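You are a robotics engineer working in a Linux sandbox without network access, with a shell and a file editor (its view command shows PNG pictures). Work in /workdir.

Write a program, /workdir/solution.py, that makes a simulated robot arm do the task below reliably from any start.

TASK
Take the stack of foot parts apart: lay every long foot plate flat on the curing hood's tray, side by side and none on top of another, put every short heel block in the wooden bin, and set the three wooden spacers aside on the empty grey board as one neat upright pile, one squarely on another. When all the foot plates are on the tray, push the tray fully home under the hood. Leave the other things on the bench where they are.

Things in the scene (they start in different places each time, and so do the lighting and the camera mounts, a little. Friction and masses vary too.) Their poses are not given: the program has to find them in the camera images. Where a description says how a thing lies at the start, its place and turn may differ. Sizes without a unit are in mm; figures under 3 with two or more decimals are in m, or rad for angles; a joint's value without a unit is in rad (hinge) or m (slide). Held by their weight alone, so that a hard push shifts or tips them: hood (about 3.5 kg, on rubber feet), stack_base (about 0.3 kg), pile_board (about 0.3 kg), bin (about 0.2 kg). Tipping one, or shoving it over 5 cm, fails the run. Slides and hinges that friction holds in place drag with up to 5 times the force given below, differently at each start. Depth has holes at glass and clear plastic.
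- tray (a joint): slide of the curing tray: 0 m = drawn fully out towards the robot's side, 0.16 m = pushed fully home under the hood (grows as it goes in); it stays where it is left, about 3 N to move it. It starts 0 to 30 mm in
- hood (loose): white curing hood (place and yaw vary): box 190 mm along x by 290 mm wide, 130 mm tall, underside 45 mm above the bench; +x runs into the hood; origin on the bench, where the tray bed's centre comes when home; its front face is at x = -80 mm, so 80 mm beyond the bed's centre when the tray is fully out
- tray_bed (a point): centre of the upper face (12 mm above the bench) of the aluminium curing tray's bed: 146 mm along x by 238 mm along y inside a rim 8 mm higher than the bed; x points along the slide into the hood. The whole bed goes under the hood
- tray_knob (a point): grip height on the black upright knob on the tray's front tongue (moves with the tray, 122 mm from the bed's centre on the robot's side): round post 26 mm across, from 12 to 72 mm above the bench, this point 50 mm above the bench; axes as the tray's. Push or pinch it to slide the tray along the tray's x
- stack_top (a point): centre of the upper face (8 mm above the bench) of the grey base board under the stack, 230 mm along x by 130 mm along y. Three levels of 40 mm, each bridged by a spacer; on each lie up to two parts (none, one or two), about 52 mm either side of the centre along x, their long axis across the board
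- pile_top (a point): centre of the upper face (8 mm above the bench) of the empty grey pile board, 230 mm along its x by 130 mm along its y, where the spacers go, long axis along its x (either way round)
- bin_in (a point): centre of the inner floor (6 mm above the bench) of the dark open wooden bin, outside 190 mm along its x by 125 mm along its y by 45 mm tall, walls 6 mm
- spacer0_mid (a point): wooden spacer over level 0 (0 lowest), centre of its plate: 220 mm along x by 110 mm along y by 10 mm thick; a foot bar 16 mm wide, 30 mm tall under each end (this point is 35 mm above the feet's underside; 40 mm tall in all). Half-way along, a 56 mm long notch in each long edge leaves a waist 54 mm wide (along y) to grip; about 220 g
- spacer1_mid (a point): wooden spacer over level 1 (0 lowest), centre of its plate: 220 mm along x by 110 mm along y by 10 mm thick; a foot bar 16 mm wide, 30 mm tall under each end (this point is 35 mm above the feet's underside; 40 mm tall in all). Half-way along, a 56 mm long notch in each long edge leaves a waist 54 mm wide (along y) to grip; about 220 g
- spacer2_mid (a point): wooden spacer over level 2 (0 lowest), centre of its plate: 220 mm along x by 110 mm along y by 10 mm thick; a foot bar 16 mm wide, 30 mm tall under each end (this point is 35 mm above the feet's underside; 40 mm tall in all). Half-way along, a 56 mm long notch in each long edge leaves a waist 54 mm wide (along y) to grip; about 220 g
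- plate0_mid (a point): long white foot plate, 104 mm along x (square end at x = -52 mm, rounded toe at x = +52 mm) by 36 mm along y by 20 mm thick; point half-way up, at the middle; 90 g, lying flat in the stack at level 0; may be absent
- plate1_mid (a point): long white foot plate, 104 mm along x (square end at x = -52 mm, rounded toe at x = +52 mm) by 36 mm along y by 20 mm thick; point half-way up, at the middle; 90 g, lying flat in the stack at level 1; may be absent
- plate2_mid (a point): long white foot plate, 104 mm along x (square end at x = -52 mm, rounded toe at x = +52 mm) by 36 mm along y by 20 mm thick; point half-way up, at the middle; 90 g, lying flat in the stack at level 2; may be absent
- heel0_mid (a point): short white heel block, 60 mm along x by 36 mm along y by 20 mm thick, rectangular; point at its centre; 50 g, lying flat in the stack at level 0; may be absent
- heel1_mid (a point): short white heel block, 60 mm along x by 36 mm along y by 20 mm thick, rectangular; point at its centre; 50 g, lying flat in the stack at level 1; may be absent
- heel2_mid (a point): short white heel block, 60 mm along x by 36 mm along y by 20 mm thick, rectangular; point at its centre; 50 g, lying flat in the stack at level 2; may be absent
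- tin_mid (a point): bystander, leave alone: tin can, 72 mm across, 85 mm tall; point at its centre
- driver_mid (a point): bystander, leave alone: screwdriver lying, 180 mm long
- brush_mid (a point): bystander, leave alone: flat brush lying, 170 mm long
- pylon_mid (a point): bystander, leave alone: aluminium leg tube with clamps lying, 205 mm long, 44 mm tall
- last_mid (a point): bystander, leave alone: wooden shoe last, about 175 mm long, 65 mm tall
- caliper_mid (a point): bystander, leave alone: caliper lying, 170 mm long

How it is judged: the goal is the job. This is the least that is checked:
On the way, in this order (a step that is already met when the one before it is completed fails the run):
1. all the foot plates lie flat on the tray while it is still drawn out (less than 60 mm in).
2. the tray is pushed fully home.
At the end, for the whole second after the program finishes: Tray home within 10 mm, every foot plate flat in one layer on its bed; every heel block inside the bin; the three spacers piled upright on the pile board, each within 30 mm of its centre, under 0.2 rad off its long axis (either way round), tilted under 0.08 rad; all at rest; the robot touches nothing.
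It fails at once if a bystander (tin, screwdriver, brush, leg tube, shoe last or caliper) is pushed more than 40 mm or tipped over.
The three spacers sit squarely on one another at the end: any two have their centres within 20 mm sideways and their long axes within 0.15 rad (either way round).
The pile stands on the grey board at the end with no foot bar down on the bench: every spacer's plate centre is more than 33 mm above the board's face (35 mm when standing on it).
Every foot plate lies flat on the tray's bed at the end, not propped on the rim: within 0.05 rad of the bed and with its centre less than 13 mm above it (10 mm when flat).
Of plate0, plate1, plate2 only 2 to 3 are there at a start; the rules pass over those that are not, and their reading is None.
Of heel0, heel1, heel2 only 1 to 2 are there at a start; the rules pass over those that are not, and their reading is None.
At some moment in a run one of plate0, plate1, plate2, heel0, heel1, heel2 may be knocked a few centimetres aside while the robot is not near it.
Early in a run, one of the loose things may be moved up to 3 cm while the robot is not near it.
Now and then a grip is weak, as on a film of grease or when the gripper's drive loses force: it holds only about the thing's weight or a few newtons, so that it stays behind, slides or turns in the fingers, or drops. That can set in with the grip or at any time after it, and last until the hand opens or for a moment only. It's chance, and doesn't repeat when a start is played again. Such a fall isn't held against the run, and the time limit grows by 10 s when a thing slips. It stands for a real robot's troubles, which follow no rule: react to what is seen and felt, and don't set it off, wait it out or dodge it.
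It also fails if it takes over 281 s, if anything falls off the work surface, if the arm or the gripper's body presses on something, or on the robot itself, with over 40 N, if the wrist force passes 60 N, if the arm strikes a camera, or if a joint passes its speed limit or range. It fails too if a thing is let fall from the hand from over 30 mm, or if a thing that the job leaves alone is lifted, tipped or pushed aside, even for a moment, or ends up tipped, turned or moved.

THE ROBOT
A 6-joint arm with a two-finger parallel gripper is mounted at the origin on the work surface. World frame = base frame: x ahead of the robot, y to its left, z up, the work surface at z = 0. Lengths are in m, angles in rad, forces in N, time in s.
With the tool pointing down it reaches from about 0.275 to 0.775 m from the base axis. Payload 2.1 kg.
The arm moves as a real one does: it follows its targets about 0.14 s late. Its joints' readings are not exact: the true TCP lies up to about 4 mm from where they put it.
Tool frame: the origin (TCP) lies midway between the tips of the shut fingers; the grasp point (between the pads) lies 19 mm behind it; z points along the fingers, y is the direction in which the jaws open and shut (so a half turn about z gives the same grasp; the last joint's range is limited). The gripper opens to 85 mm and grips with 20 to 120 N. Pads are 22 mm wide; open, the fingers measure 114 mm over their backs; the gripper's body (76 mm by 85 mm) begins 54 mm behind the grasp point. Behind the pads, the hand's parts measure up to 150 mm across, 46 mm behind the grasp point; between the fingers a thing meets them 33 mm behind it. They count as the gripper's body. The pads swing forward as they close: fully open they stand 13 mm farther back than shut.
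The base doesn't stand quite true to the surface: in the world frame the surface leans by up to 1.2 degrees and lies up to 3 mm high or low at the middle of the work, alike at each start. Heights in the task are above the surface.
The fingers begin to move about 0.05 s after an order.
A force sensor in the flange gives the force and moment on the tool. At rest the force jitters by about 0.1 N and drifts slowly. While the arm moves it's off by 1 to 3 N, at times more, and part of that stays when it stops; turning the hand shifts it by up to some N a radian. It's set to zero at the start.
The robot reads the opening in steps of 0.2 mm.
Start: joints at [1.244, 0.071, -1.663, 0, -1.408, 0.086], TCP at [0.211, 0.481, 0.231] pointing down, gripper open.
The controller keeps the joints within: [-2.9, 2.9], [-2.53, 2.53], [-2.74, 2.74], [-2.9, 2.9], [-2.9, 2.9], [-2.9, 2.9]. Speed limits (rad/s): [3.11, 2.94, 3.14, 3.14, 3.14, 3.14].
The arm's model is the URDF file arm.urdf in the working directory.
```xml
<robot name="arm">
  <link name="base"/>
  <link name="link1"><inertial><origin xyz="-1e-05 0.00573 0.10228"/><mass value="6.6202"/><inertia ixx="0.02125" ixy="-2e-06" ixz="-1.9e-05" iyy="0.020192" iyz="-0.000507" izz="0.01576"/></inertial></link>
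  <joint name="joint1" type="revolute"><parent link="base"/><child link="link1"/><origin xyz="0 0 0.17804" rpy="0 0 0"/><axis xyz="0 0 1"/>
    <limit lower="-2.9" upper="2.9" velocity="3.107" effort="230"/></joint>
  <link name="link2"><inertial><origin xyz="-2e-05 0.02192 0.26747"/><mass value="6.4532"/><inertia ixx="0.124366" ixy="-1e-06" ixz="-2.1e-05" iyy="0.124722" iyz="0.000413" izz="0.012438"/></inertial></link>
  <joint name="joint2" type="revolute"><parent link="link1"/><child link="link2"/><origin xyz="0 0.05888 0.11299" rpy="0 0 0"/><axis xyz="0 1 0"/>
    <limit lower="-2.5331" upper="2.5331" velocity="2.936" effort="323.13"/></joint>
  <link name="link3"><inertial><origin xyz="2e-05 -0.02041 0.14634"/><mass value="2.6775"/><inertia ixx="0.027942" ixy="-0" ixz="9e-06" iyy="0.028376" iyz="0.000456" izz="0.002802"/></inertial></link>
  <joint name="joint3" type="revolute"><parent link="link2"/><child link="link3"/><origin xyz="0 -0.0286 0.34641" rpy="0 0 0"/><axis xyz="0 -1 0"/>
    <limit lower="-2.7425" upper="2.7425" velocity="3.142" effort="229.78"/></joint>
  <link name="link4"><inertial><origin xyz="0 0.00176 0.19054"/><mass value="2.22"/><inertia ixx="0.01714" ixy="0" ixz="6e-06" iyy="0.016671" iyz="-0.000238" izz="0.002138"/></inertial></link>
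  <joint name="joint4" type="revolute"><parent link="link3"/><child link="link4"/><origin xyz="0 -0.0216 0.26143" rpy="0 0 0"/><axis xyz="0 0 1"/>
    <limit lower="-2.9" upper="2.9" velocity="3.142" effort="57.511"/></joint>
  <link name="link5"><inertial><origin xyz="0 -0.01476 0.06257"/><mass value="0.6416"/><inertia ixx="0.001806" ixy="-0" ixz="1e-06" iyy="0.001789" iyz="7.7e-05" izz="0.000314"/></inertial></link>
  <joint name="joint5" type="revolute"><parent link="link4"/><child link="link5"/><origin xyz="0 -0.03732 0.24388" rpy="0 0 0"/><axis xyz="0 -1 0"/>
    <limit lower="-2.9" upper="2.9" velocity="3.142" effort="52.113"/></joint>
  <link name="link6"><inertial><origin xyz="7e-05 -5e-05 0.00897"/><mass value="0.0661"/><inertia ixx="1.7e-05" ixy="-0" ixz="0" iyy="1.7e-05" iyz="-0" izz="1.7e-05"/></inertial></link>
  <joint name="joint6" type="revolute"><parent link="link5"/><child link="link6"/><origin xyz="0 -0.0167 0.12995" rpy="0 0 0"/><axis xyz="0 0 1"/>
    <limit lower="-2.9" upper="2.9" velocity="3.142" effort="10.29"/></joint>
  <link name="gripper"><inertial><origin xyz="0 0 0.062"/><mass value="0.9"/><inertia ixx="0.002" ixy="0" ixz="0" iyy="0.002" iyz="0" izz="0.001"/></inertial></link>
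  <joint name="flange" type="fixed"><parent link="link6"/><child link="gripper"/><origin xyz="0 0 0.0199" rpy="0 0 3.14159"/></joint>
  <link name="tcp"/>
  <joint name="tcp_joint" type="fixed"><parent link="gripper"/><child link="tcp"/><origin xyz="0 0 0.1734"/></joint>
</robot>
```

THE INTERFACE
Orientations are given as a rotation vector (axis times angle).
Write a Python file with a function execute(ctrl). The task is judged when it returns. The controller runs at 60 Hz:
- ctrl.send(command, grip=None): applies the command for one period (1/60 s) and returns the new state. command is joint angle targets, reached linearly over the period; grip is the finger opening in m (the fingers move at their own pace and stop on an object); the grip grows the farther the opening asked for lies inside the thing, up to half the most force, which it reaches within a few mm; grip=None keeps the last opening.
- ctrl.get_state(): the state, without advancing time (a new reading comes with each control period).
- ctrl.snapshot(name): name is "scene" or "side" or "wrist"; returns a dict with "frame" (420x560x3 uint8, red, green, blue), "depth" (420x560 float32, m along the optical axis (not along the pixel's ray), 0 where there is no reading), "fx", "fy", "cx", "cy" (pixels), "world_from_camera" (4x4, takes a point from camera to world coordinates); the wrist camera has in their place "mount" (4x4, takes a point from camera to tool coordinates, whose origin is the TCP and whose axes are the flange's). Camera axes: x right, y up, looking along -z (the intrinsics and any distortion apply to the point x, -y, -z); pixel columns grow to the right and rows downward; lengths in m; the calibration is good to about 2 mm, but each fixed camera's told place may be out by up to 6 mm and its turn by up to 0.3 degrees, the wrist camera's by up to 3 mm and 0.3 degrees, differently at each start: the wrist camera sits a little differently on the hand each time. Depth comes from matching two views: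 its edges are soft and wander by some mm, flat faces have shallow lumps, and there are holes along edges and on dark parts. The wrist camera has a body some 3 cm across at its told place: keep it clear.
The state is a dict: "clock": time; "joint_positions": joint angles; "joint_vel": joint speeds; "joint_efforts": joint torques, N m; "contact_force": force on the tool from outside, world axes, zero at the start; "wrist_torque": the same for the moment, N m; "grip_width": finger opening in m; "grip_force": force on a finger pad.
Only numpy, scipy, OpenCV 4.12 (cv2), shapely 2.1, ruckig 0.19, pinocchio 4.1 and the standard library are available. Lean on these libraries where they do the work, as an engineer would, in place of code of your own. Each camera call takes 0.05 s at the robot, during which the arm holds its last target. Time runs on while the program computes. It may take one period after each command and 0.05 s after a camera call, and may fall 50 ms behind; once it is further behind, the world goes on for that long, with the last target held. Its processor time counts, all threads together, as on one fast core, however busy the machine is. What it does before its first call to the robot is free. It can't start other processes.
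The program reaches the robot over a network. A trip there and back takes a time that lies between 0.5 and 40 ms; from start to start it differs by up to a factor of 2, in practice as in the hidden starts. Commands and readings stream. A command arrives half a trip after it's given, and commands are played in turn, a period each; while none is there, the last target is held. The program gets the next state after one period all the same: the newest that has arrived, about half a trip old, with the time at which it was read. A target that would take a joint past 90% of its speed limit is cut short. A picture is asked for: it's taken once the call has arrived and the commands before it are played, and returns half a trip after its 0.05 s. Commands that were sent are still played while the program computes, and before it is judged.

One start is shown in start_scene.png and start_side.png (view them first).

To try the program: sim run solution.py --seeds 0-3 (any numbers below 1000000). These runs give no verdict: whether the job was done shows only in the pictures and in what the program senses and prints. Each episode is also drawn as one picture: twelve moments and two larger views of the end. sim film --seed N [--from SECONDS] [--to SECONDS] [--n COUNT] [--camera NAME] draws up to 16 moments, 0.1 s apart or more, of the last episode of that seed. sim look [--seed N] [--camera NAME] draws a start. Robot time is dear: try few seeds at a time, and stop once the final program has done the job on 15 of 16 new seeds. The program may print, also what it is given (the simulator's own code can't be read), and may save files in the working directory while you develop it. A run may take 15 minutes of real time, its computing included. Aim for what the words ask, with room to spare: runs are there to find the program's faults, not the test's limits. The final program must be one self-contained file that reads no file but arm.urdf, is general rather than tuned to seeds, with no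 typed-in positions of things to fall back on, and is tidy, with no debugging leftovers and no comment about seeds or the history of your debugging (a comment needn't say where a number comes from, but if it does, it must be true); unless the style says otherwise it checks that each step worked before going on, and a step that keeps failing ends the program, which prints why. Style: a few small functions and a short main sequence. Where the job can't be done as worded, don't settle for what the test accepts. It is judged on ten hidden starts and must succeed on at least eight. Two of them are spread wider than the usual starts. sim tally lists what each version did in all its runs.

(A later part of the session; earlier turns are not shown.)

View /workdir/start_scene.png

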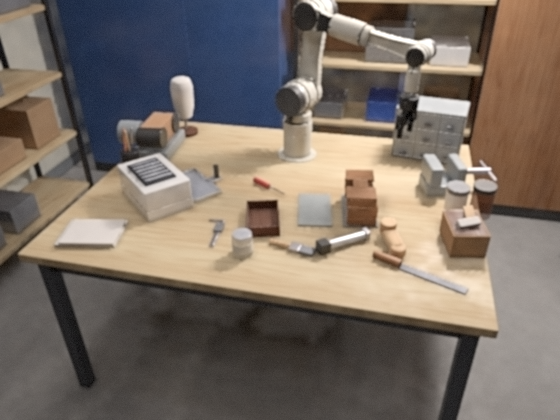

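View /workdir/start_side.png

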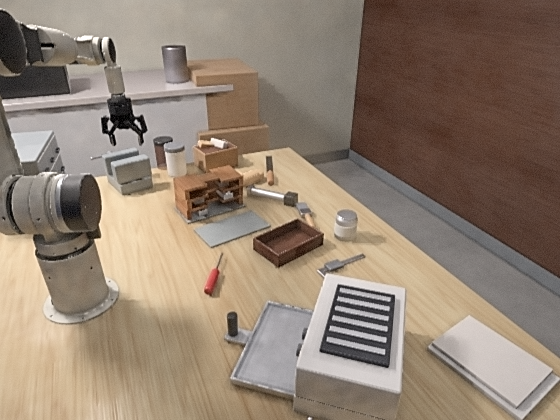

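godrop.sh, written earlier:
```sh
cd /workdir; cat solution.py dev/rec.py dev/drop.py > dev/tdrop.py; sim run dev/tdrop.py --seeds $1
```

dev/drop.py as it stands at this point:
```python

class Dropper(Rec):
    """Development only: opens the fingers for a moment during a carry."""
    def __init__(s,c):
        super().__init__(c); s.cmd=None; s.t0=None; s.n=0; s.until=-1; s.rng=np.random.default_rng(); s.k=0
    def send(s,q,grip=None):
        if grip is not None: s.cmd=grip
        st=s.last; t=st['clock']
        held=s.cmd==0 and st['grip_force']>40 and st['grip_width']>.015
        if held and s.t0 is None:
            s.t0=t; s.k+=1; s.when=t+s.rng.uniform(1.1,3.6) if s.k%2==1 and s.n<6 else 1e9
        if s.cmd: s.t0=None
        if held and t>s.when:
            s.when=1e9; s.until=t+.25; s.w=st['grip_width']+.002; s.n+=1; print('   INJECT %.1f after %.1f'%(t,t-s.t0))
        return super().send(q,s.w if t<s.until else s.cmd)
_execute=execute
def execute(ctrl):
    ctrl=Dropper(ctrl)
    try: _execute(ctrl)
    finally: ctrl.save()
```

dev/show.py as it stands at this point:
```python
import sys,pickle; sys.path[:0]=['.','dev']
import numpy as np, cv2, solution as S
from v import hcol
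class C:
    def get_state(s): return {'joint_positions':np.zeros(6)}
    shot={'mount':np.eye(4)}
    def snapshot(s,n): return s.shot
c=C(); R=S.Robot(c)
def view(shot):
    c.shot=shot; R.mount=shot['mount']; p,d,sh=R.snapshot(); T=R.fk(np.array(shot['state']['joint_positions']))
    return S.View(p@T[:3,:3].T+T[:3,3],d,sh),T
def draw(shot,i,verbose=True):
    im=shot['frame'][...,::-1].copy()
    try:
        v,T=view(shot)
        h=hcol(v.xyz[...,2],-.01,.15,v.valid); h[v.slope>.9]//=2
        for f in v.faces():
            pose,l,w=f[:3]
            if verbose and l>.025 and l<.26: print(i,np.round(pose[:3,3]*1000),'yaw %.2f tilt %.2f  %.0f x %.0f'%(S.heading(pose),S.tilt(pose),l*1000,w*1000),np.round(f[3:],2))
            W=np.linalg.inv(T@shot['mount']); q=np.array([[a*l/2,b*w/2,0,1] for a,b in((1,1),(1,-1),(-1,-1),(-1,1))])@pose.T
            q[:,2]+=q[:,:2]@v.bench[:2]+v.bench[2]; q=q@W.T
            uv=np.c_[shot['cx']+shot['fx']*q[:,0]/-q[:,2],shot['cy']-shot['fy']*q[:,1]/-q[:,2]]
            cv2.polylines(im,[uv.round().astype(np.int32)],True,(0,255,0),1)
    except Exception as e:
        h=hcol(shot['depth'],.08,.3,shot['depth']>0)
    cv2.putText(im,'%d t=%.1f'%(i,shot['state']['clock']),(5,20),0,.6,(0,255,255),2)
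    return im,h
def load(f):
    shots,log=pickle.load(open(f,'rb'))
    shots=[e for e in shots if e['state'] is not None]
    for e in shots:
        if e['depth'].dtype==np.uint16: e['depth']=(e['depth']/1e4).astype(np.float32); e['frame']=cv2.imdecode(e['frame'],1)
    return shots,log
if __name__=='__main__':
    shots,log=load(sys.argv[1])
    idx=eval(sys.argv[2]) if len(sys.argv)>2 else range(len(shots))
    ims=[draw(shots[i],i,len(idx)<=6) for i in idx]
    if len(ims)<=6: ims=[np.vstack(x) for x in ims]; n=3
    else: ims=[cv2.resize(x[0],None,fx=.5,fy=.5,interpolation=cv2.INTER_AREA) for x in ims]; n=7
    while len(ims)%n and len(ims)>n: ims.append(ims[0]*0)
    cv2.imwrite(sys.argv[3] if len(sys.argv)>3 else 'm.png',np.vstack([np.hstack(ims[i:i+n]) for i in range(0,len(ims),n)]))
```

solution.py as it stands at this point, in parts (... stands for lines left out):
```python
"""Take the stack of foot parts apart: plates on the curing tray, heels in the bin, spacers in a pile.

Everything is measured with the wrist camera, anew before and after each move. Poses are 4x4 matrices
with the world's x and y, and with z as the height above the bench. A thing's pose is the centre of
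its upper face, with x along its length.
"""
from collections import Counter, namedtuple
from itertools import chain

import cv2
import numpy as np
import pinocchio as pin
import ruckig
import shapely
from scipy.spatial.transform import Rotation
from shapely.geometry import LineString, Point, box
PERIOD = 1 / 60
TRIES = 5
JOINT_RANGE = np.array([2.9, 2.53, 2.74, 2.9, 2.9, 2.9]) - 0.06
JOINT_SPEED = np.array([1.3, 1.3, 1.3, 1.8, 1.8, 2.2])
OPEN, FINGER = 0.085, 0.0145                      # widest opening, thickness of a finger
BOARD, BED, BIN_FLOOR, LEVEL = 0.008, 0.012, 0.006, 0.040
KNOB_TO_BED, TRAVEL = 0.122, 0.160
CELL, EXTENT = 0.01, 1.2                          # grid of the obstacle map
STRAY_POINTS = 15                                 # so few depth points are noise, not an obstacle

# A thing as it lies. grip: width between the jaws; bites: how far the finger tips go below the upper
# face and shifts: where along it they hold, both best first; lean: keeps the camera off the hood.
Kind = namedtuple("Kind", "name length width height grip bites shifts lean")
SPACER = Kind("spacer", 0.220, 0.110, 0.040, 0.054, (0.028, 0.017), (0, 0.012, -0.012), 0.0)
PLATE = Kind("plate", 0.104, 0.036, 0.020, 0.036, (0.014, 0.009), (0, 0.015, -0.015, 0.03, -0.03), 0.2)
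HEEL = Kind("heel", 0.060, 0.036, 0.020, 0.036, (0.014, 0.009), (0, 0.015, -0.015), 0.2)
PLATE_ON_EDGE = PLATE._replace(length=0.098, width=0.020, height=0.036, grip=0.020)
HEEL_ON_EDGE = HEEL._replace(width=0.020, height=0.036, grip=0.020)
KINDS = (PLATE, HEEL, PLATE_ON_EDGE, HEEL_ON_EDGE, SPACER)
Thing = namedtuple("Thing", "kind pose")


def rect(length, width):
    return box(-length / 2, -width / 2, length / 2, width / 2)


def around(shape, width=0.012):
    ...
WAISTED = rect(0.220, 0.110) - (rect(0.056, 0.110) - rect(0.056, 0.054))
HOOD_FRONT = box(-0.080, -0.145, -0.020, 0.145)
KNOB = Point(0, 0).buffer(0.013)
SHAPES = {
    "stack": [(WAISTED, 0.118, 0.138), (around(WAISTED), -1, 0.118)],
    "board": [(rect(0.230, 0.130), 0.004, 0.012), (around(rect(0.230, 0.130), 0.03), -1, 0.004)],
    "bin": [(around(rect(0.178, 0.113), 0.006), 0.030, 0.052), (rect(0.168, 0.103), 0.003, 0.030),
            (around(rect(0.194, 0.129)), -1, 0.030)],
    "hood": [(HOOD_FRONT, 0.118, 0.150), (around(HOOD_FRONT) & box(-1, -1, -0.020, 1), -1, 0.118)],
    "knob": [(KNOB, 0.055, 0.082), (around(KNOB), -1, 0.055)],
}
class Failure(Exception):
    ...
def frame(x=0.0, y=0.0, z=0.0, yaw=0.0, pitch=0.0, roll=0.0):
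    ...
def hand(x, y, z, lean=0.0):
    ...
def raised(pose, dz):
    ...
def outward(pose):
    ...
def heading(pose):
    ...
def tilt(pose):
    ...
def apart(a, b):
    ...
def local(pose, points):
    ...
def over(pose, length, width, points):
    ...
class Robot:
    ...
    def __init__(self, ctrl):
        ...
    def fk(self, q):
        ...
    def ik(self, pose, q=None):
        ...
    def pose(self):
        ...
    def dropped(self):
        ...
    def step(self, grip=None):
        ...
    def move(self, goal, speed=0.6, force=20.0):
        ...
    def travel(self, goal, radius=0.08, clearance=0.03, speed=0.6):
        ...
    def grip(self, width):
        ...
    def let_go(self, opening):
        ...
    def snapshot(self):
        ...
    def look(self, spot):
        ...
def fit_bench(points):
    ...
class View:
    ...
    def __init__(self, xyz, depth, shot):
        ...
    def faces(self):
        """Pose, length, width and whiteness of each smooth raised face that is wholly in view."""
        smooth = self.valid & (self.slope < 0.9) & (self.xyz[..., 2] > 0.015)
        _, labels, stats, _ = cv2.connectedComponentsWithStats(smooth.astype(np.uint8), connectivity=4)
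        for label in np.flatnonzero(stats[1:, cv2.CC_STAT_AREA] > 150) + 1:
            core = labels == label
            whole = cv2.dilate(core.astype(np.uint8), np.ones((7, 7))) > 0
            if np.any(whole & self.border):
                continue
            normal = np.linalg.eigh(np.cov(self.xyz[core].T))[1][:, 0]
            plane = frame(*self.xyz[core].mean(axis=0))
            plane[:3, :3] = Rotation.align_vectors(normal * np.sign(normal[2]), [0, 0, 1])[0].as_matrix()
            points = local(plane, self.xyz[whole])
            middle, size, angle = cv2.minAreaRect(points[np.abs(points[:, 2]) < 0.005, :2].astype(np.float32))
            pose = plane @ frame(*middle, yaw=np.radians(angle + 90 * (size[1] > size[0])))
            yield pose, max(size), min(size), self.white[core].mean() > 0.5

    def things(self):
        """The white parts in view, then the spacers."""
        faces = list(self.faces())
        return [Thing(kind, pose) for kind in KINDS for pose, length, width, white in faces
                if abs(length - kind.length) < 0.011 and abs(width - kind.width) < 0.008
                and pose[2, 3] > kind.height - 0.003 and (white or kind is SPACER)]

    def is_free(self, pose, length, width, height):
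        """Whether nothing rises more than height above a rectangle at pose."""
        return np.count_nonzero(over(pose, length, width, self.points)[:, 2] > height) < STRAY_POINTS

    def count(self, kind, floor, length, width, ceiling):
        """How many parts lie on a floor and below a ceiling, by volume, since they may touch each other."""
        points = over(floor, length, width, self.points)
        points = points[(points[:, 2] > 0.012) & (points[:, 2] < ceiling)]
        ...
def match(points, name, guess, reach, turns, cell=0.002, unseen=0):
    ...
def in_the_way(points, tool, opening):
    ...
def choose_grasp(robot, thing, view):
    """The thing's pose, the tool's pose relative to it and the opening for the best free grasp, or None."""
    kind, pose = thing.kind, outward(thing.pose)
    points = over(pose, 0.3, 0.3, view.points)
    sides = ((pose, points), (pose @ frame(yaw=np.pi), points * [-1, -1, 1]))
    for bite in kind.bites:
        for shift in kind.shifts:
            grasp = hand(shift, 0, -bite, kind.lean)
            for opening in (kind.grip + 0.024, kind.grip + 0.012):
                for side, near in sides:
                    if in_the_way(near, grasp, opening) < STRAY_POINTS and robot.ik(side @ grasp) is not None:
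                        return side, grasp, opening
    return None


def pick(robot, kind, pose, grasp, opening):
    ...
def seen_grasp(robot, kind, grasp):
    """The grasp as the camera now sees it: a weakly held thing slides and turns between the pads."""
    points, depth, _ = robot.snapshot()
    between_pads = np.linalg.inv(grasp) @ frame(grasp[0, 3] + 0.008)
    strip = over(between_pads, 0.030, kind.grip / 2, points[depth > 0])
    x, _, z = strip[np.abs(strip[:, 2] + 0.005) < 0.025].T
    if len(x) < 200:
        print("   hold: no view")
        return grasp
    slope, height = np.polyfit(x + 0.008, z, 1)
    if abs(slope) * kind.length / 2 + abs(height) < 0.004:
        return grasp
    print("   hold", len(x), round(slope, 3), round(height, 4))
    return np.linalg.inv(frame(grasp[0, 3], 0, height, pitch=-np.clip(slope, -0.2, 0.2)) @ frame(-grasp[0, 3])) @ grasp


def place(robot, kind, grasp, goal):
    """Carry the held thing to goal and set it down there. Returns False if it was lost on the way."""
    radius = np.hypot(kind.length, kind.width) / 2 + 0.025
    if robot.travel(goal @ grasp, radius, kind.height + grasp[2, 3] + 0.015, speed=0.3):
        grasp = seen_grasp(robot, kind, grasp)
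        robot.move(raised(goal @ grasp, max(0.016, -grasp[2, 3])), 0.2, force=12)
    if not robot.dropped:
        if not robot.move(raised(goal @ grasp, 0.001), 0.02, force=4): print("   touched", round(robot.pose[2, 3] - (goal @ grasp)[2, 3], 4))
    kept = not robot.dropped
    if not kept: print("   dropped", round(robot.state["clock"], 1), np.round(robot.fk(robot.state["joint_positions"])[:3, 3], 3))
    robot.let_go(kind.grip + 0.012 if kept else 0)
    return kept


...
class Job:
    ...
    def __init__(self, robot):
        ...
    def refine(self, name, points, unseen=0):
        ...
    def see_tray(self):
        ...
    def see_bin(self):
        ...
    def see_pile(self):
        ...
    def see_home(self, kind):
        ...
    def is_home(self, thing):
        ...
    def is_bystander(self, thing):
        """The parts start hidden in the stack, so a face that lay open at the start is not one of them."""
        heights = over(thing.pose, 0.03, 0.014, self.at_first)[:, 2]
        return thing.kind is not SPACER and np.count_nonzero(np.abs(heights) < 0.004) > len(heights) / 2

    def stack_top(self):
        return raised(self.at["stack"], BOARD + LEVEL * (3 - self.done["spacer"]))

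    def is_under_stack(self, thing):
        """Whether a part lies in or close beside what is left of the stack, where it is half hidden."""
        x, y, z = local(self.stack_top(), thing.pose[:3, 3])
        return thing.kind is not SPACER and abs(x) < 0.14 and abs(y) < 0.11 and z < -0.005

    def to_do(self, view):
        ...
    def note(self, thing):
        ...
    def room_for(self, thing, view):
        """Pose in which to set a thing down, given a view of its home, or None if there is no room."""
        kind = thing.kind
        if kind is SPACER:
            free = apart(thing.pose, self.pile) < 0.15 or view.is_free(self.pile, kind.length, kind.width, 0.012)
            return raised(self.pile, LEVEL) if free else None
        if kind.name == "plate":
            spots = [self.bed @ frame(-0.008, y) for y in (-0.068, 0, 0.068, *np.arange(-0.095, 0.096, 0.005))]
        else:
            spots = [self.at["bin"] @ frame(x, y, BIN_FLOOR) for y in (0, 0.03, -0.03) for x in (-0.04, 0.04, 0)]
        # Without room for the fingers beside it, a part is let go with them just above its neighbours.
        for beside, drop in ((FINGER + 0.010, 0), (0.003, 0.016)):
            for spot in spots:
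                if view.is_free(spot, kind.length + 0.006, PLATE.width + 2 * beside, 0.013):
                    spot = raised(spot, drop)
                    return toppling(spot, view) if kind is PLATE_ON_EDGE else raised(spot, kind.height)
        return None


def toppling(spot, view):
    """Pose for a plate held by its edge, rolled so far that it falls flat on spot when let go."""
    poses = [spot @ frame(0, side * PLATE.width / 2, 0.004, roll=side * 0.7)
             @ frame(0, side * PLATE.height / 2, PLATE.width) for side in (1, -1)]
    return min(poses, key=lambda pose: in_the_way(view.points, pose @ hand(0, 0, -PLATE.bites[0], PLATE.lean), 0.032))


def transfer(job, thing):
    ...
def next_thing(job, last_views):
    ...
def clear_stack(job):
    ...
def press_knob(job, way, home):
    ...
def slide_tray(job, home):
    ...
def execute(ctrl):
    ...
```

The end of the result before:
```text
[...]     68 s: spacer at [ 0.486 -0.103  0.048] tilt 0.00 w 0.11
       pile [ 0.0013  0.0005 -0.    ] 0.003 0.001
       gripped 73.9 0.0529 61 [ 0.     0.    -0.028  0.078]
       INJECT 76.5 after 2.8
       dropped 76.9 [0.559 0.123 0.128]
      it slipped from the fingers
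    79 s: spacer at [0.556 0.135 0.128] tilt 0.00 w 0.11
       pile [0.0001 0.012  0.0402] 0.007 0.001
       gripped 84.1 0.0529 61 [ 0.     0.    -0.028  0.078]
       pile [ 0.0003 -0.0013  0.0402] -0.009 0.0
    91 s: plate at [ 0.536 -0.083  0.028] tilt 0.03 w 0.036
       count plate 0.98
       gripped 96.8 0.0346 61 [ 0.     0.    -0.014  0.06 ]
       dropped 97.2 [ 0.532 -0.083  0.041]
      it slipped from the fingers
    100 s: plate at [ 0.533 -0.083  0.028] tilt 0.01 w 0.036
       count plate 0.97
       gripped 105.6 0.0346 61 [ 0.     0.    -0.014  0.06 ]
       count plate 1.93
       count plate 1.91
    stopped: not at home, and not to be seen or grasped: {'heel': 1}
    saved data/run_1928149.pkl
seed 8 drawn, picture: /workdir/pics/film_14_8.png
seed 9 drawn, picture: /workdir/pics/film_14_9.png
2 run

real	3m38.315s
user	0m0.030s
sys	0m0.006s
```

```bash
cd /workdir; sim film --seed 8 --from 161.5 --to 166 --n 12 --camera wrist; python3 dev/show.py data/run_1928149.pkl "range(0,49)"; ls -t pics | head -1
```

View /workdir/m.png

```text
picture: /workdir/pics/part_1_8.png
part_1_8.png
```

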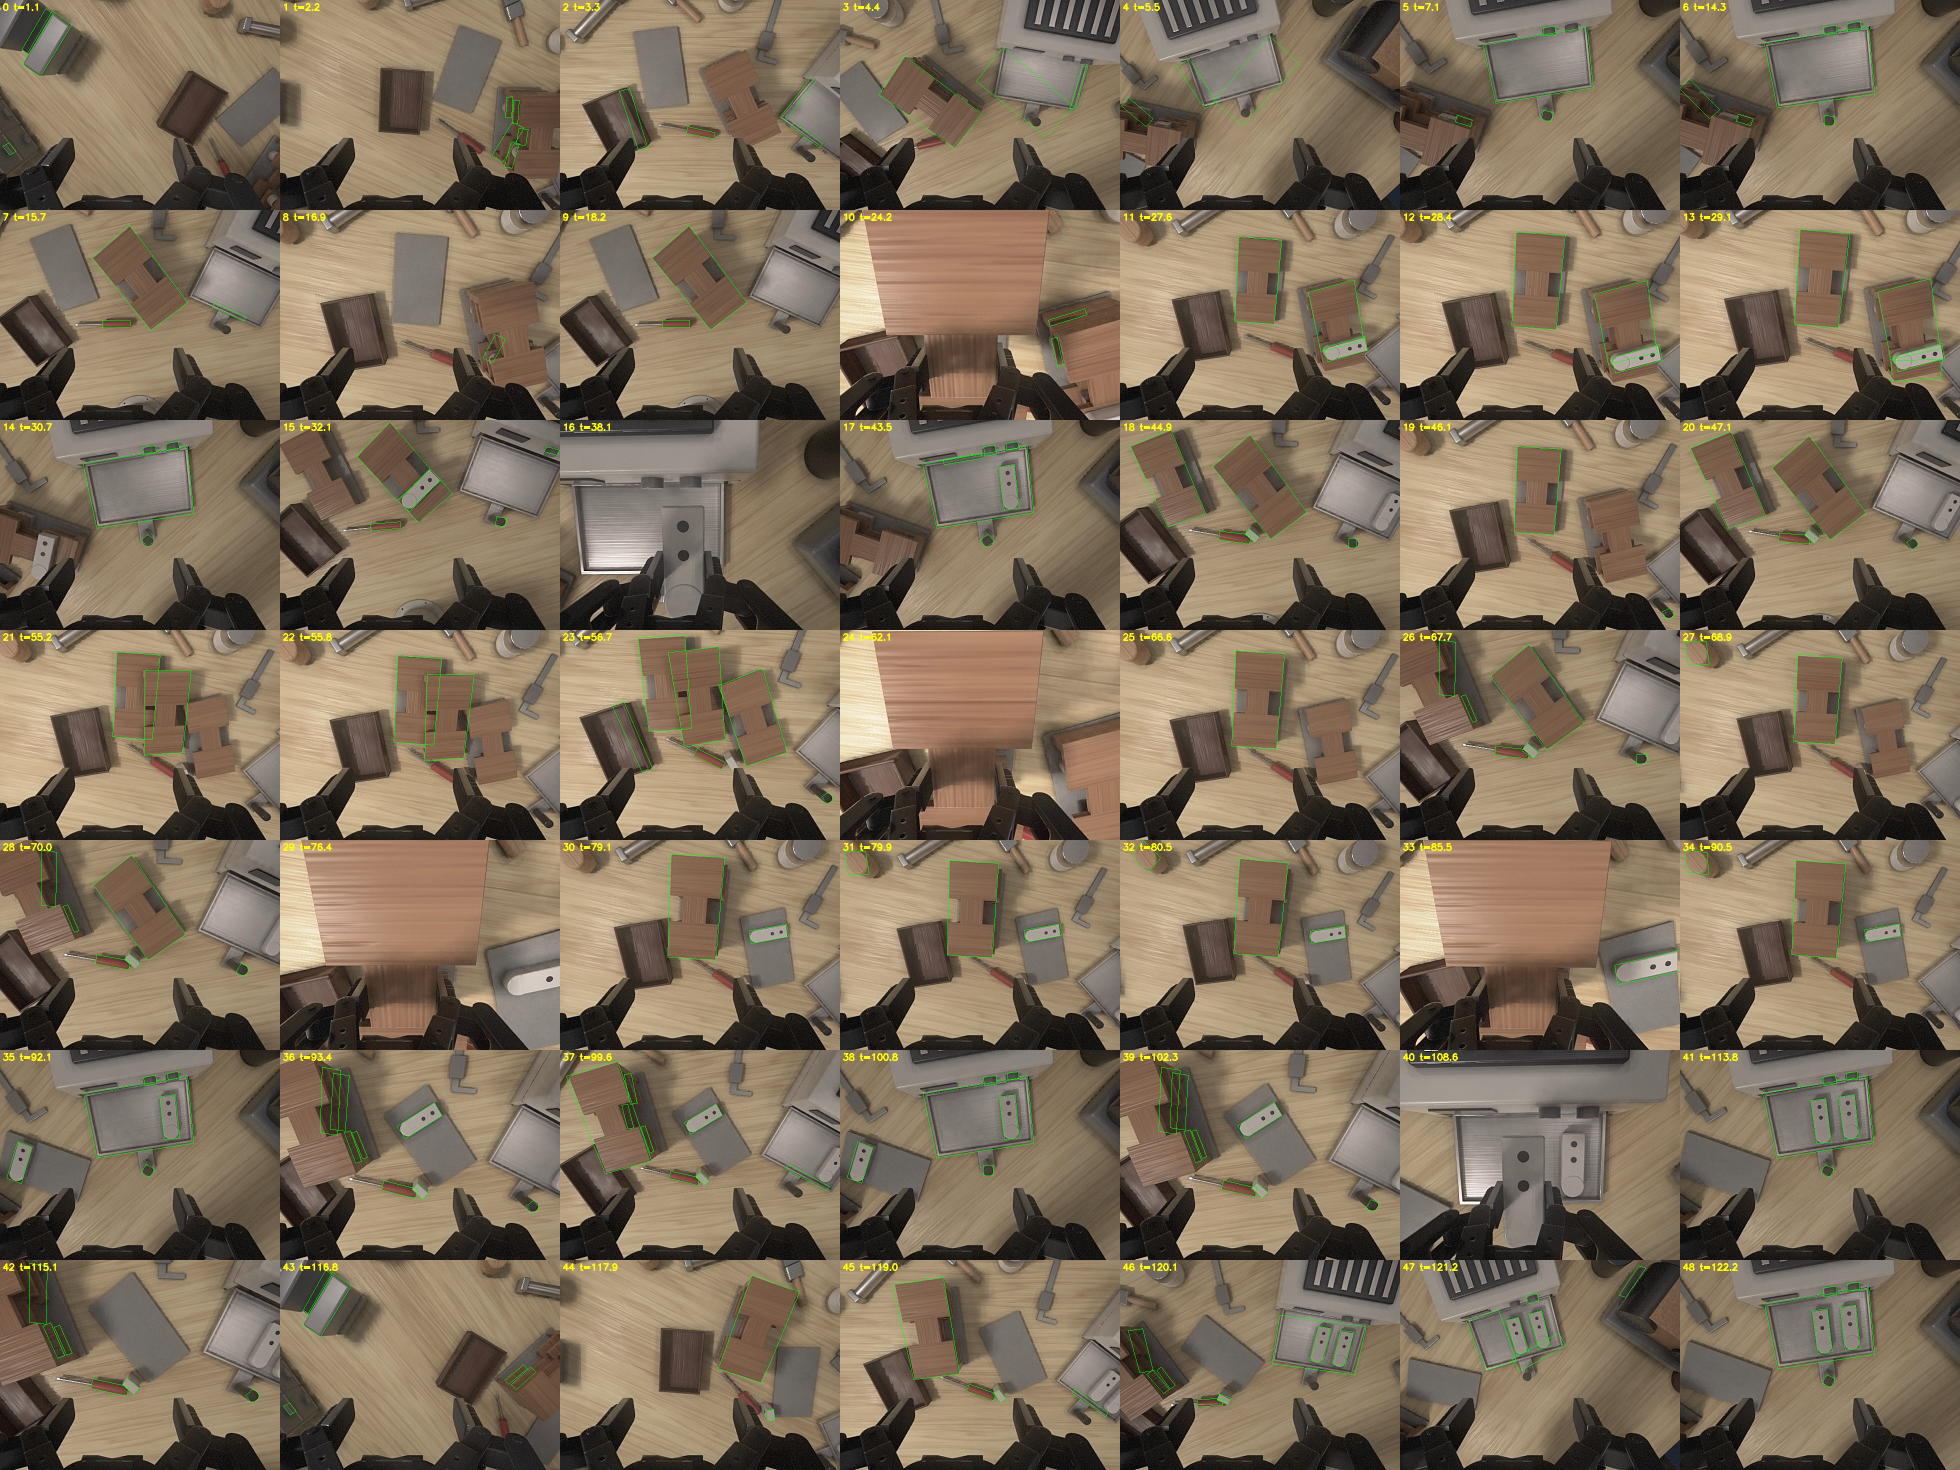

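```bash
cd /workdir; python3 dev/show.py data/run_1928149.pkl "[18,42,45]"
```

View /workdir/m.png

View /workdir/pics/part_1_8.png

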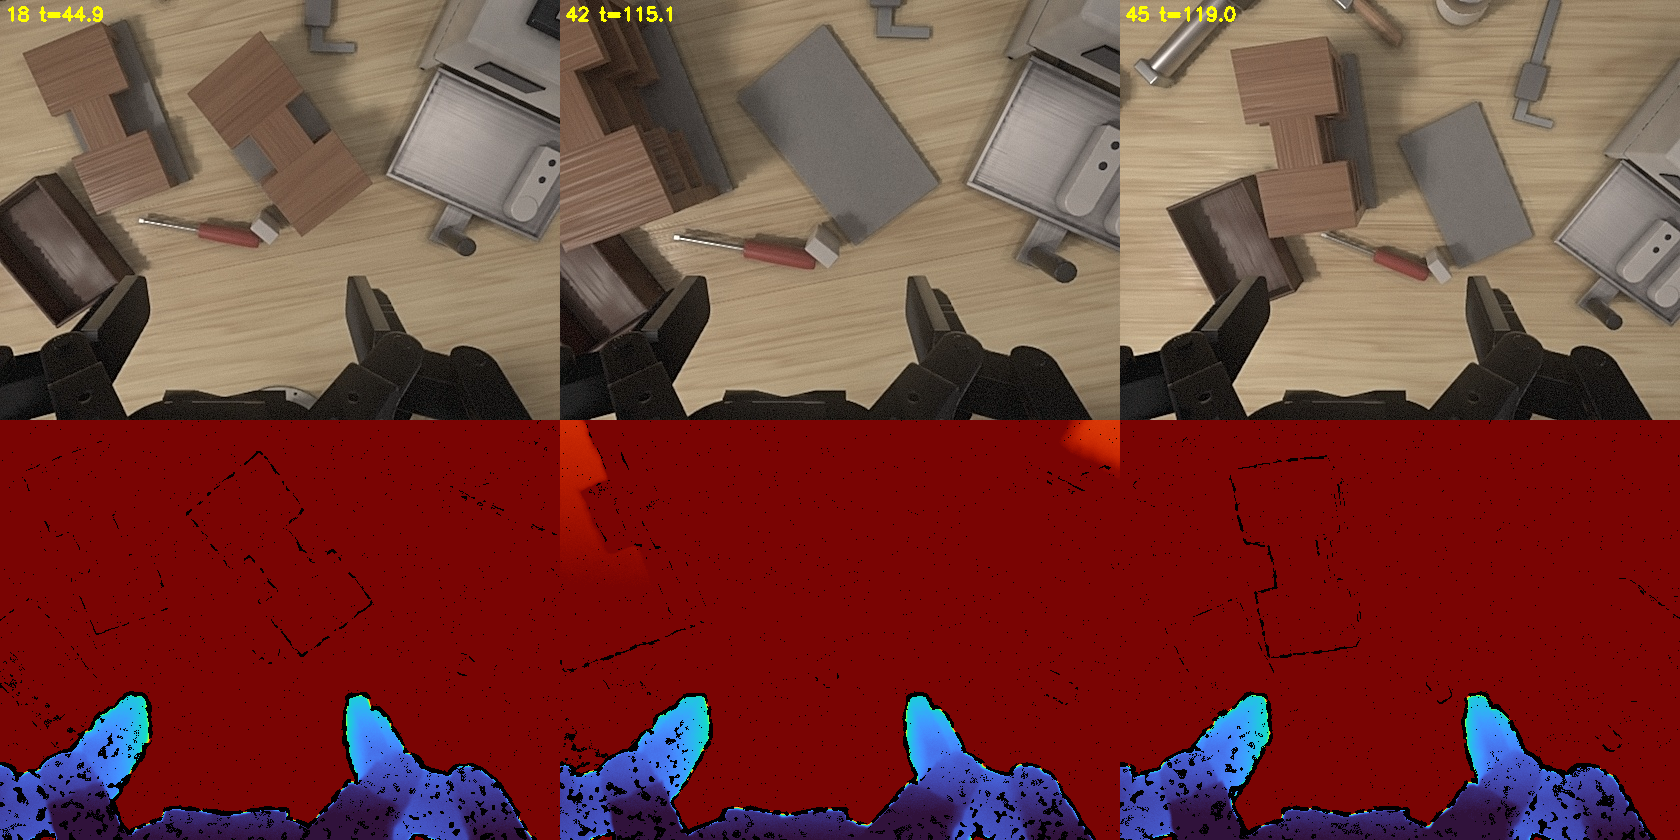

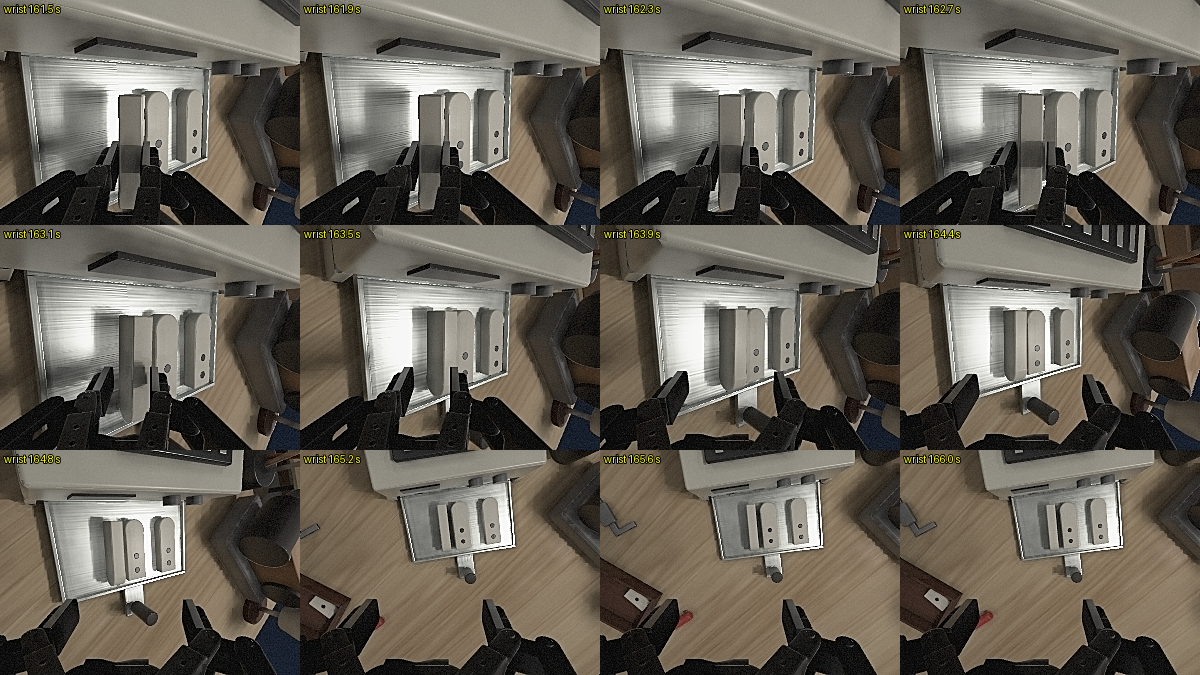

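```bash
cd /workdir; python3 - <<'E'
s=open('solution.py').read()
def rep(a,b):
    global s
    assert s.count(a)==1,(a,s.count(a)); s=s.replace(a,b)
a=s.index('# A thing as it lies.'); b=s.index('Thing = namedtuple')
s=s[:a]+'''# A thing as it lies, with the ways to hold it, best first. grip: width between the jaws; bites: how far
# the finger tips go below the upper face; shifts: where they hold, as a share of the length from its
# middle; leans: how far the hand leans back, which keeps the camera off the hood.
Kind = namedtuple("Kind", "name length width height grip bites shifts leans")
SPACER = Kind("spacer", 0.220, 0.110, 0.040, 0.054, (0.028, 0.017), (0, 0.05, -0.05), (0,))
PLATE = Kind("plate", 0.104, 0.036, 0.020, 0.036, (0.014, 0.009), (0, 0.15, -0.15, 0.3, -0.3), (0.2, 0.5))
PLATE_ON_EDGE = PLATE._replace(length=0.098, width=0.020, height=0.036, grip=0.020, bites=(0.010,))
HEEL = PLATE._replace(name="heel", length=0.060)
HEELS = [HEEL._replace(length=length, width=width, height=height, grip=width)
         for length, width, height in permutations((HEEL.length, HEEL.width, HEEL.height))]
'''+s[b:]
rep("from itertools import chain","from itertools import chain, permutations, product")
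a=s.index('    def things(self):'); b=s.index('    def is_free')
s=s[:a]+'''    def things(self):
        """The white parts in view, then the spacers. A heel comes twice: it can be gripped either way."""
        for kind, (pose, length, width, white) in product((PLATE, PLATE_ON_EDGE, *HEELS, SPACER), self.faces()):
            if kind.length < kind.width:
                pose, length, width = pose @ frame(yaw=np.pi / 2), width, length
            if (np.allclose([length, width], [kind.length, kind.width], rtol=0.04, atol=0.005)
                    and pose[2, 3] > kind.height - 0.003 and (white or kind is SPACER)):
                yield Thing(kind, pose)

'''+s[b:]
rep("cv2.CC_STAT_AREA] > 150","cv2.CC_STAT_AREA] > 80")
rep("(self.slope < 0.9)","(self.slope < 1)")
a=s.index('    for bite in kind.bites:'); b=s.index('def pick(')
s=s[:a]+'''    for lean, bite, shift, room, (side, near) in product(kind.leans, kind.bites, kind.shifts, (0.024, 0.012), sides):
        grasp = hand(shift * kind.length, 0, -bite, lean)
        if in_the_way(near, grasp, kind.grip + room) < STRAY_POINTS and robot.ik(side @ grasp) is not None:
            return side, grasp, kind.grip + room
    return None


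'''+s[b:]
rep('''    between_pads = np.linalg.inv(grasp) @ frame(grasp[0, 3] + 0.008)
    strip = over(between_pads, 0.030, kind.grip / 2, points[depth > 0])
''','''    between_pads = np.linalg.inv(grasp) @ frame(grasp[0, 3])
    strip = over(between_pads, min(0.03, kind.length / 3), kind.grip / 2, points[depth > 0])
''')
rep("np.polyfit(x + 0.008, z, 1)","np.polyfit(x, z, 1)")
rep('''    return np.linalg.inv(frame(grasp[0, 3], 0, height, pitch=-np.clip(slope, -0.2, 0.2)) @ frame(-grasp[0, 3])) @ grasp
''','''    return np.linalg.inv(between_pads @ frame(z=height, pitch=-np.clip(slope, -0.2, 0.2)) @ frame(-grasp[0, 3]))
''')
rep("kind.grip + 0.012 if kept","kind.grip + 0.010 if kept")
rep('''        """The parts start hidden in the stack, so a face that lay open at the start is not one of them."""
        heights = over(thing.pose, 0.03, 0.014, self.at_first)[:, 2]
        return thing.kind is not SPACER and np.count_nonzero(np.abs(heights) < 0.004) > len(heights) / 2
''','''        """The parts start hidden in the stack, so a face that lay open at the start is not one of them."""
        kind, pose = thing
        heights = over(pose, kind.length / 2, kind.width / 2, self.at_first)[:, 2]
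        lay_open = np.count_nonzero(np.abs(heights) < 0.004) > len(heights) / 2
        return kind is not SPACER and (lay_open or apart(pose, self.knob) < 0.015)
''')
a=s.index('    def is_under_stack'); b=s.index('    def note')
s=s[:a]+'''    def is_covered(self, thing, view):
        """Whether something lies on a thing, or it may reach in under what is left of the stack."""
        kind, pose = thing
        x, y, z = local(self.stack_top(), pose[:3, 3])
        margin = 0.012 if kind is not SPACER and abs(x) < 0.16 and abs(y) < 0.13 and z < -0.005 else -0.012
        return not view.is_free(pose, kind.length + margin, kind.width + margin, 0.010)

    def to_do(self, view):
        """The things in view that have yet to be moved and can be, each with its grasp."""
        for thing in view.things():
            if not (self.is_home(thing) or self.is_bystander(thing) or self.is_covered(thing, view)):
                if grasp := choose_grasp(self.robot, thing, view):
                    yield thing, grasp
                else: print("   blocked", thing.kind[:4], np.round(thing.pose[:3, 3], 3))

'''+s[b:]
rep("frame(x, y, BIN_FLOOR) for y in (0, 0.03, -0.03) for x in (-0.04, 0.04, 0)]","frame(x, 0, BIN_FLOOR + z) for z in (0, HEEL.height) for x in (-0.04, 0.04)]")
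rep("PLATE.width + 2 * beside","max(kind.width, PLATE.width) + 2 * beside")
rep("PLATE.width / 2, 0.004, roll=side * 0.7)","PLATE.width / 2, -0.002, roll=side * 0.82)")
rep("pose @ hand(0, 0, -PLATE.bites[0], PLATE.lean), 0.032))","pose @ hand(0, 0, 0, PLATE.leans[0]), 0.030))")
open('solution.py','w').write(s)
s=open('dev/drop.py').read()
s=s.replace("s.k%2==1 and s.n<6","s.k%2==1 and s.n<5 and st['grip_width']<.045").replace("s.t0=t; s.k+=1;","s.t0=t; s.k+=st['grip_width']<.045;").replace("uniform(1.1,3.6)","uniform(1.0,3.2)")
open('dev/drop.py','w').write(s)
E
sed -i 's/np.round(f\[3:\],2)/f[3]/' dev/show.py
cat > dev/th.py <<'E'
import sys; sys.path[:0]=['.','dev']
from show import *
import time
shots,log=load(f'data/run_{sys.argv[1]}.pkl')
for i in eval(sys.argv[2]):
    t=time.time(); v,T=view(shots[i]); th=list(v.things()); print(i,'%.2f s'%(time.time()-t))
    for t in th:
        t0=time.time(); g=S.choose_grasp(R,t,v); print('  ',t.kind[:4],np.round(t.pose[:3,3]*1e3),'tilt %.2f'%S.tilt(t.pose), g and (np.round(g[1][:3,3],3),round(S.tilt(g[1]),2),g[2]),'%.2f s'%(time.time()-t0))
E
python3 dev/th.py 1928149 "[18,42,44,45,46]"; time sh dev/godrop.sh 9-12 > log4.txt; grep -v -E "match|printed|pile|count heel|tray in|slide" log4.txt
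```

```text
18 0.06 s
   ('heel', 0.036, 0.02, 0.06) [372. -59.  60.] tilt 0.01 None 0.04 s
   ('heel', 0.02, 0.036, 0.06) [372. -59.  60.] tilt 0.01 (array([ 0.   ,  0.   , -0.014]), np.float64(0.2), 0.06) 0.00 s
   ('spacer', 0.22, 0.11, 0.04) [557. 122.  48.] tilt 0.00 (array([ 0.   ,  0.   , -0.028]), np.float64(0.0), 0.078) 0.00 s
   ('spacer', 0.22, 0.11, 0.04) [ 484. -106.   88.] tilt 0.00 (array([ 0.   ,  0.   , -0.028]), np.float64(0.0), 0.078) 0.00 s
42 0.05 s
   ('heel', 0.036, 0.02, 0.06) [371. -59.  60.] tilt 0.03 (array([ 0.   ,  0.   , -0.014]), np.float64(0.2), 0.044) 0.00 s
   ('heel', 0.02, 0.036, 0.06) [371. -59.  60.] tilt 0.03 (array([ 0.   ,  0.   , -0.014]), np.float64(0.2), 0.06) 0.00 s
44 0.04 s
   ('heel', 0.036, 0.02, 0.06) [371. -56.  60.] tilt 0.02 (array([ 0.   ,  0.   , -0.014]), np.float64(0.2), 0.044) 0.00 s
   ('heel', 0.02, 0.036, 0.06) [371. -56.  60.] tilt 0.02 (array([ 0.   ,  0.   , -0.014]), np.float64(0.2), 0.06) 0.00 s
   ('spacer', 0.22, 0.11, 0.04) [559. 122. 128.] tilt 0.00 (array([ 0.   ,  0.   , -0.028]), np.float64(0.0), 0.078) 0.00 s
45 0.05 s
   ('heel', 0.036, 0.02, 0.06) [371. -57.  60.] tilt 0.04 (array([ 0.   ,  0.   , -0.014]), np.float64(0.2), 0.044) 0.01 s
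   ('heel', 0.02, 0.036, 0.06) [371. -57.  60.] tilt 0.04 (array([ 0.   ,  0.   , -0.014]), np.float64(0.2), 0.06) 0.00 s
   ('spacer', 0.22, 0.11, 0.04) [558. 123. 128.] tilt 0.00 (array([ 0.   ,  0.   , -0.028]), np.float64(0.0), 0.078) 0.00 s
46 0.05 s
   ('plate', 0.104, 0.036, 0.02) [ 390. -385.   32.] tilt 0.01 (array([ 0.   ,  0.   , -0.014]), np.float64(0.2), 0.06) 0.00 s
   ('plate', 0.104, 0.036, 0.02) [ 351. -440.   32.] tilt 0.01 (array([-0.016,  0.   , -0.014]), np.float64(0.2), 0.06) 0.01 s
   ('heel', 0.036, 0.02, 0.06) [370. -60.  60.] tilt 0.11 (array([ 0.   ,  0.   , -0.014]), np.float64(0.2), 0.044) 0.00 s
   ('heel', 0.02, 0.036, 0.06) [370. -60.  60.] tilt 0.11 (array([ 0.   ,  0.   , -0.014]), np.float64(0.2), 0.06) 0.00 s
seed 9: ran (131.09 s, 3.61 s of it while the program computed)
  peaks (forces smoothed over 0.04 s; joint_speed as a share of its limit): {'wrist_N': 22.88, 'joint_speed': 0.66}
    {'stack': [0.49, -0.1, 0.51], 'board': [0.57, 0.12, 0.11], 'bin': [0.4, 0.26, 0.35], 'hood': [0.52, -0.48, -0.61]}
       count plate 0.0
       count plate 0.0
    16 s: spacer at [ 0.483 -0.103  0.128] tilt 0.00 w 0.11
       gripped 21.9 0.0529 61 [ 0.     0.    -0.028  0.078]
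       touched 0.0025
    29 s: plate at [ 0.44  -0.13   0.108] tilt 0.02 w 0.036
       count plate 0.0
       gripped 35.9 0.0343 60 [ 0.     0.    -0.014  0.06 ]
       INJECT 37.6 after 1.9
       dropped 38.0 [ 0.363 -0.394  0.151]
      it slipped from the fingers
    41 s: heel at [ 0.366 -0.051  0.061] tilt 0.09 w 0.02
       blocked ('heel', 0.036, 0.02, 0.06) [ 0.371 -0.059  0.06 ]
      nothing to move there after all
       blocked ('heel', 0.036, 0.02, 0.06) [ 0.371 -0.059  0.06 ]
    44 s: heel at [ 0.371 -0.059  0.06 ] tilt 0.04 w 0.036
       blocked ('heel', 0.036, 0.02, 0.06) [ 0.371 -0.059  0.06 ]
       gripped 50.7 0.0346 58 [ 0.     0.    -0.014  0.06 ]
       touched 0.0051
    59 s: spacer at [ 0.485 -0.106  0.088] tilt 0.00 w 0.11
       gripped 65.3 0.0529 61 [ 0.     0.    -0.028  0.078]
    74 s: spacer at [ 0.487 -0.104  0.048] tilt 0.00 w 0.11
       gripped 79.8 0.0529 61 [ 0.     0.    -0.028  0.078]
    87 s: plate at [ 0.536 -0.083  0.028] tilt 0.01 w 0.036
       count plate 0.96
       gripped 93.2 0.0346 61 [ 0.     0.    -0.014  0.06 ]
       dropped 93.6 [ 0.533 -0.084  0.041]
      it slipped from the fingers
    96 s: plate at [ 0.533 -0.084  0.028] tilt 0.01 w 0.036
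       count plate 0.97
       gripped 102.0 0.0346 61 [ 0.     0.    -0.014  0.06 ]
       count plate 1.94
       count plate 1.94
       count plate 0.0
    done
    saved data/run_1973338.pkl
seed 10: ran (125.77 s, 2.92 s of it while the program computed)
  peaks (forces smoothed over 0.04 s; joint_speed as a share of its limit): {'wrist_N': 18.93, 'joint_speed': 0.68}
    {'stack': [0.57, 0.14, 0.27], 'board': [0.56, 0.3, 0.19], 'bin': [0.64, -0.06, 0.43], 'hood': [0.52, -0.5, -0.69]}
       count plate 0.0
    9 s: spacer at [0.569 0.131 0.127] tilt 0.00 w 0.11
       gripped 14.9 0.0529 62 [ 0.     0.    -0.028  0.078]
    22 s: plate at [0.662 0.131 0.107] tilt 0.00 w 0.036
       count plate 0.0
       gripped 29.5 0.0343 61 [ 0.     0.    -0.014  0.06 ]
       INJECT 31.2 after 1.8
       dropped 31.6 [ 0.534 -0.097  0.149]
      it slipped from the fingers
    34 s: plate at [ 0.605 -0.082  0.026] tilt 0.00 w 0.036
       count plate 0.0
       gripped 40.6 0.0343 61 [ 0.     0.    -0.014  0.06 ]
       count plate 0.91
    51 s: spacer at [0.568 0.13  0.087] tilt 0.00 w 0.11
       gripped 56.7 0.0529 62 [ 0.     0.    -0.028  0.078]
    65 s: spacer at [0.567 0.127 0.048] tilt 0.00 w 0.11
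       gripped 70.5 0.0529 61 [ 0.     0.    -0.028  0.078]
    77 s: plate at [0.516 0.12  0.028] tilt 0.01 w 0.036
       count plate 0.91
       gripped 84.6 0.0343 59 [ 0.     0.    -0.014  0.06 ]
       INJECT 87.4 after 2.9
       dropped 87.8 [ 0.387 -0.373  0.145]
      it slipped from the fingers
    92 s: heel at [0.616 0.141 0.028] tilt 0.01 w 0.036
       gripped 97.6 0.0346 59 [ 0.     0.    -0.014  0.06 ]
       count plate 1.85
       count plate 0.0
    done
    saved data/run_1972667.pkl
seed 11: ran (181.57 s, 4.3 s of it while the program computed)
  peaks (forces smoothed over 0.04 s; joint_speed as a share of its limit): {'wrist_N': 16.9, 'joint_speed': 0.68}
    {'stack': [0.58, 0.1, 0.43], 'board': [0.46, 0.46, 0.35], 'bin': [0.66, -0.08, 0.43], 'hood': [0.58, -0.43, -0.61]}
       count plate 0.0
    9 s: spacer at [0.581 0.097 0.128] tilt 0.00 w 0.11
       gripped 15.7 0.0529 62 [ 0.     0.    -0.028  0.078]
    25 s: plate at [0.627 0.117 0.108] tilt 0.01 w 0.036
       count plate 0.0
       gripped 31.8 0.0346 62 [ 0.     0.    -0.014  0.06 ]
       INJECT 33.2 after 1.6
       dropped 33.6 [ 0.542 -0.071  0.15 ]
      it slipped from the fingers
       blocked ('plate', 0.098, 0.02, 0.036) [ 0.596 -0.007  0.035]
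    36 s: spacer at [0.578 0.098 0.088] tilt 0.00 w 0.11
       blocked ('plate', 0.098, 0.02, 0.036) [ 0.597 -0.007  0.036]
       gripped 42.7 0.0531 61 [ 0.     0.    -0.028  0.078]
    50 s: heel at [0.533 0.074 0.068] tilt 0.02 w 0.036
       gripped 57.0 0.0346 61 [ 0.     0.    -0.014  0.06 ]
       touched 0.0028
    64 s: plate at [0.626 0.121 0.068] tilt 0.00 w 0.036
       count plate 0.0
       gripped 71.3 0.0346 62 [ 0.     0.    -0.014  0.06 ]
       INJECT 72.3 after 1.1
       dropped 72.7 [0.619 0.099 0.145]
      it slipped from the fingers
    75 s: plate at [0.629 0.113 0.068] tilt 0.01 w 0.036
       count plate 0.0
       gripped 81.8 0.0346 63 [ 0.     0.    -0.014  0.06 ]
       count plate 0.96
    92 s: plate at [ 0.598 -0.006  0.036] tilt 0.01 w 0.02
       count plate 0.98
       gripped 98.9 0.0183 61 [ 0.     0.    -0.01   0.044]
       INJECT 99.9 after 1.0
       dropped 100.3 [ 0.583 -0.036  0.089]
      it slipped from the fingers
    103 s: plate at [0.593 0.014 0.025] tilt 0.16 w 0.036
       count plate 0.99
       gripped 109.8 0.0346 62 [-0.031  0.    -0.014  0.048]
       count plate 1.93
    119 s: spacer at [0.58  0.096 0.048] tilt 0.00 w 0.11
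       gripped 125.8 0.0531 61 [ 0.     0.    -0.028  0.078]
    133 s: plate at [0.534 0.071 0.028] tilt 0.01 w 0.036
       count plate 1.92
       gripped 140.3 0.0346 62 [ 0.     0.    -0.014  0.06 ]
       INJECT 142.6 after 2.4
       dropped 143.0 [ 0.477 -0.276  0.123]
      it slipped from the fingers
    147 s: heel at [0.649 0.124 0.028] tilt 0.00 w 0.036
       gripped 152.5 0.0346 63 [ 0.     0.    -0.014  0.06 ]
       count plate 2.91
       count plate 0.0
    done
    saved data/run_1979156.pkl
seed 12: ran (155.92 s, 3.81 s of it while the program computed)
  peaks (forces smoothed over 0.04 s; joint_speed as a share of its limit): {'wrist_N': 23.71, 'joint_speed': 0.68}
    {'stack': [0.51, -0.13, 0.19], 'board': [0.4, 0.46, 0.27], 'bin': [0.45, 0.24, 0.27], 'hood': [0.52, -0.48, -0.69]}
       count plate 0.0
    9 s: spacer at [ 0.511 -0.13   0.128] tilt 0.00 w 0.11
       gripped 15.8 0.0529 62 [ 0.     0.    -0.028  0.078]
       touched 0.0025
       blocked ('plate', 0.104, 0.036, 0.02) [ 0.655 -0.125  0.022]
    26 s: spacer at [ 0.51  -0.129  0.088] tilt 0.00 w 0.11
       blocked ('plate', 0.104, 0.036, 0.02) [ 0.655 -0.125  0.023]
       gripped 33.7 0.0529 62 [ 0.     0.    -0.028  0.078]
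    44 s: heel at [ 0.564 -0.12   0.068] tilt 0.00 w 0.036
       blocked ('plate', 0.104, 0.036, 0.02) [ 0.657 -0.125  0.023]
       gripped 50.2 0.0343 61 [ 0.     0.    -0.014  0.06 ]
       INJECT 52.8 after 2.6
       hold: no view
       dropped 53.2 [0.411 0.231 0.09 ]
      it slipped from the fingers
    57 s: spacer at [ 0.512 -0.127  0.048] tilt 0.00 w 0.11
       gripped 64.0 0.0529 61 [ 0.     0.    -0.028  0.078]
    72 s: heel at [ 0.459 -0.13   0.028] tilt 0.07 w 0.036
       gripped 78.5 0.0343 59 [ 0.     0.    -0.014  0.06 ]
    87 s: plate at [ 0.565 -0.123  0.028] tilt 0.00 w 0.036
       count plate 0.0
       gripped 93.4 0.0343 61 [ 0.     0.    -0.014  0.06 ]
       INJECT 94.5 after 1.2
       dropped 94.9 [ 0.557 -0.133  0.151]
      it slipped from the fingers
    97 s: plate at [ 0.658 -0.126  0.023] tilt 0.07 w 0.036
       count plate 0.0
       gripped 103.6 0.0341 59 [-0.016  0.    -0.009  0.06 ]
       count plate 0.95
    112 s: plate at [ 0.527 -0.121  0.028] tilt 0.01 w 0.036
       count plate 0.99
       gripped 117.2 0.0343 60 [ 0.     0.    -0.014  0.06 ]
       INJECT 118.5 after 1.3
       dropped 118.9 [ 0.504 -0.163  0.151]
      it slipped from the fingers
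    121 s: plate at [ 0.554 -0.119  0.044] tilt 0.01 w 0.02
       count plate 0.98
       gripped 126.7 0.0181 60 [ 0.     0.    -0.01   0.044]
       count plate 1.92
       count plate 1.9
       count plate 0.0
    done
    saved data/run_1976117.pkl
seed 9 drawn, picture: /workdir/pics/film_18_9.png
seed 10 drawn, picture: /workdir/pics/film_18_10.png
seed 11 drawn, picture: /workdir/pics/film_18_11.png
seed 12 drawn, picture: /workdir/pics/film_18_12.png
4 run

real	3m13.951s
user	0m0.022s
sys	0m0.014s
```

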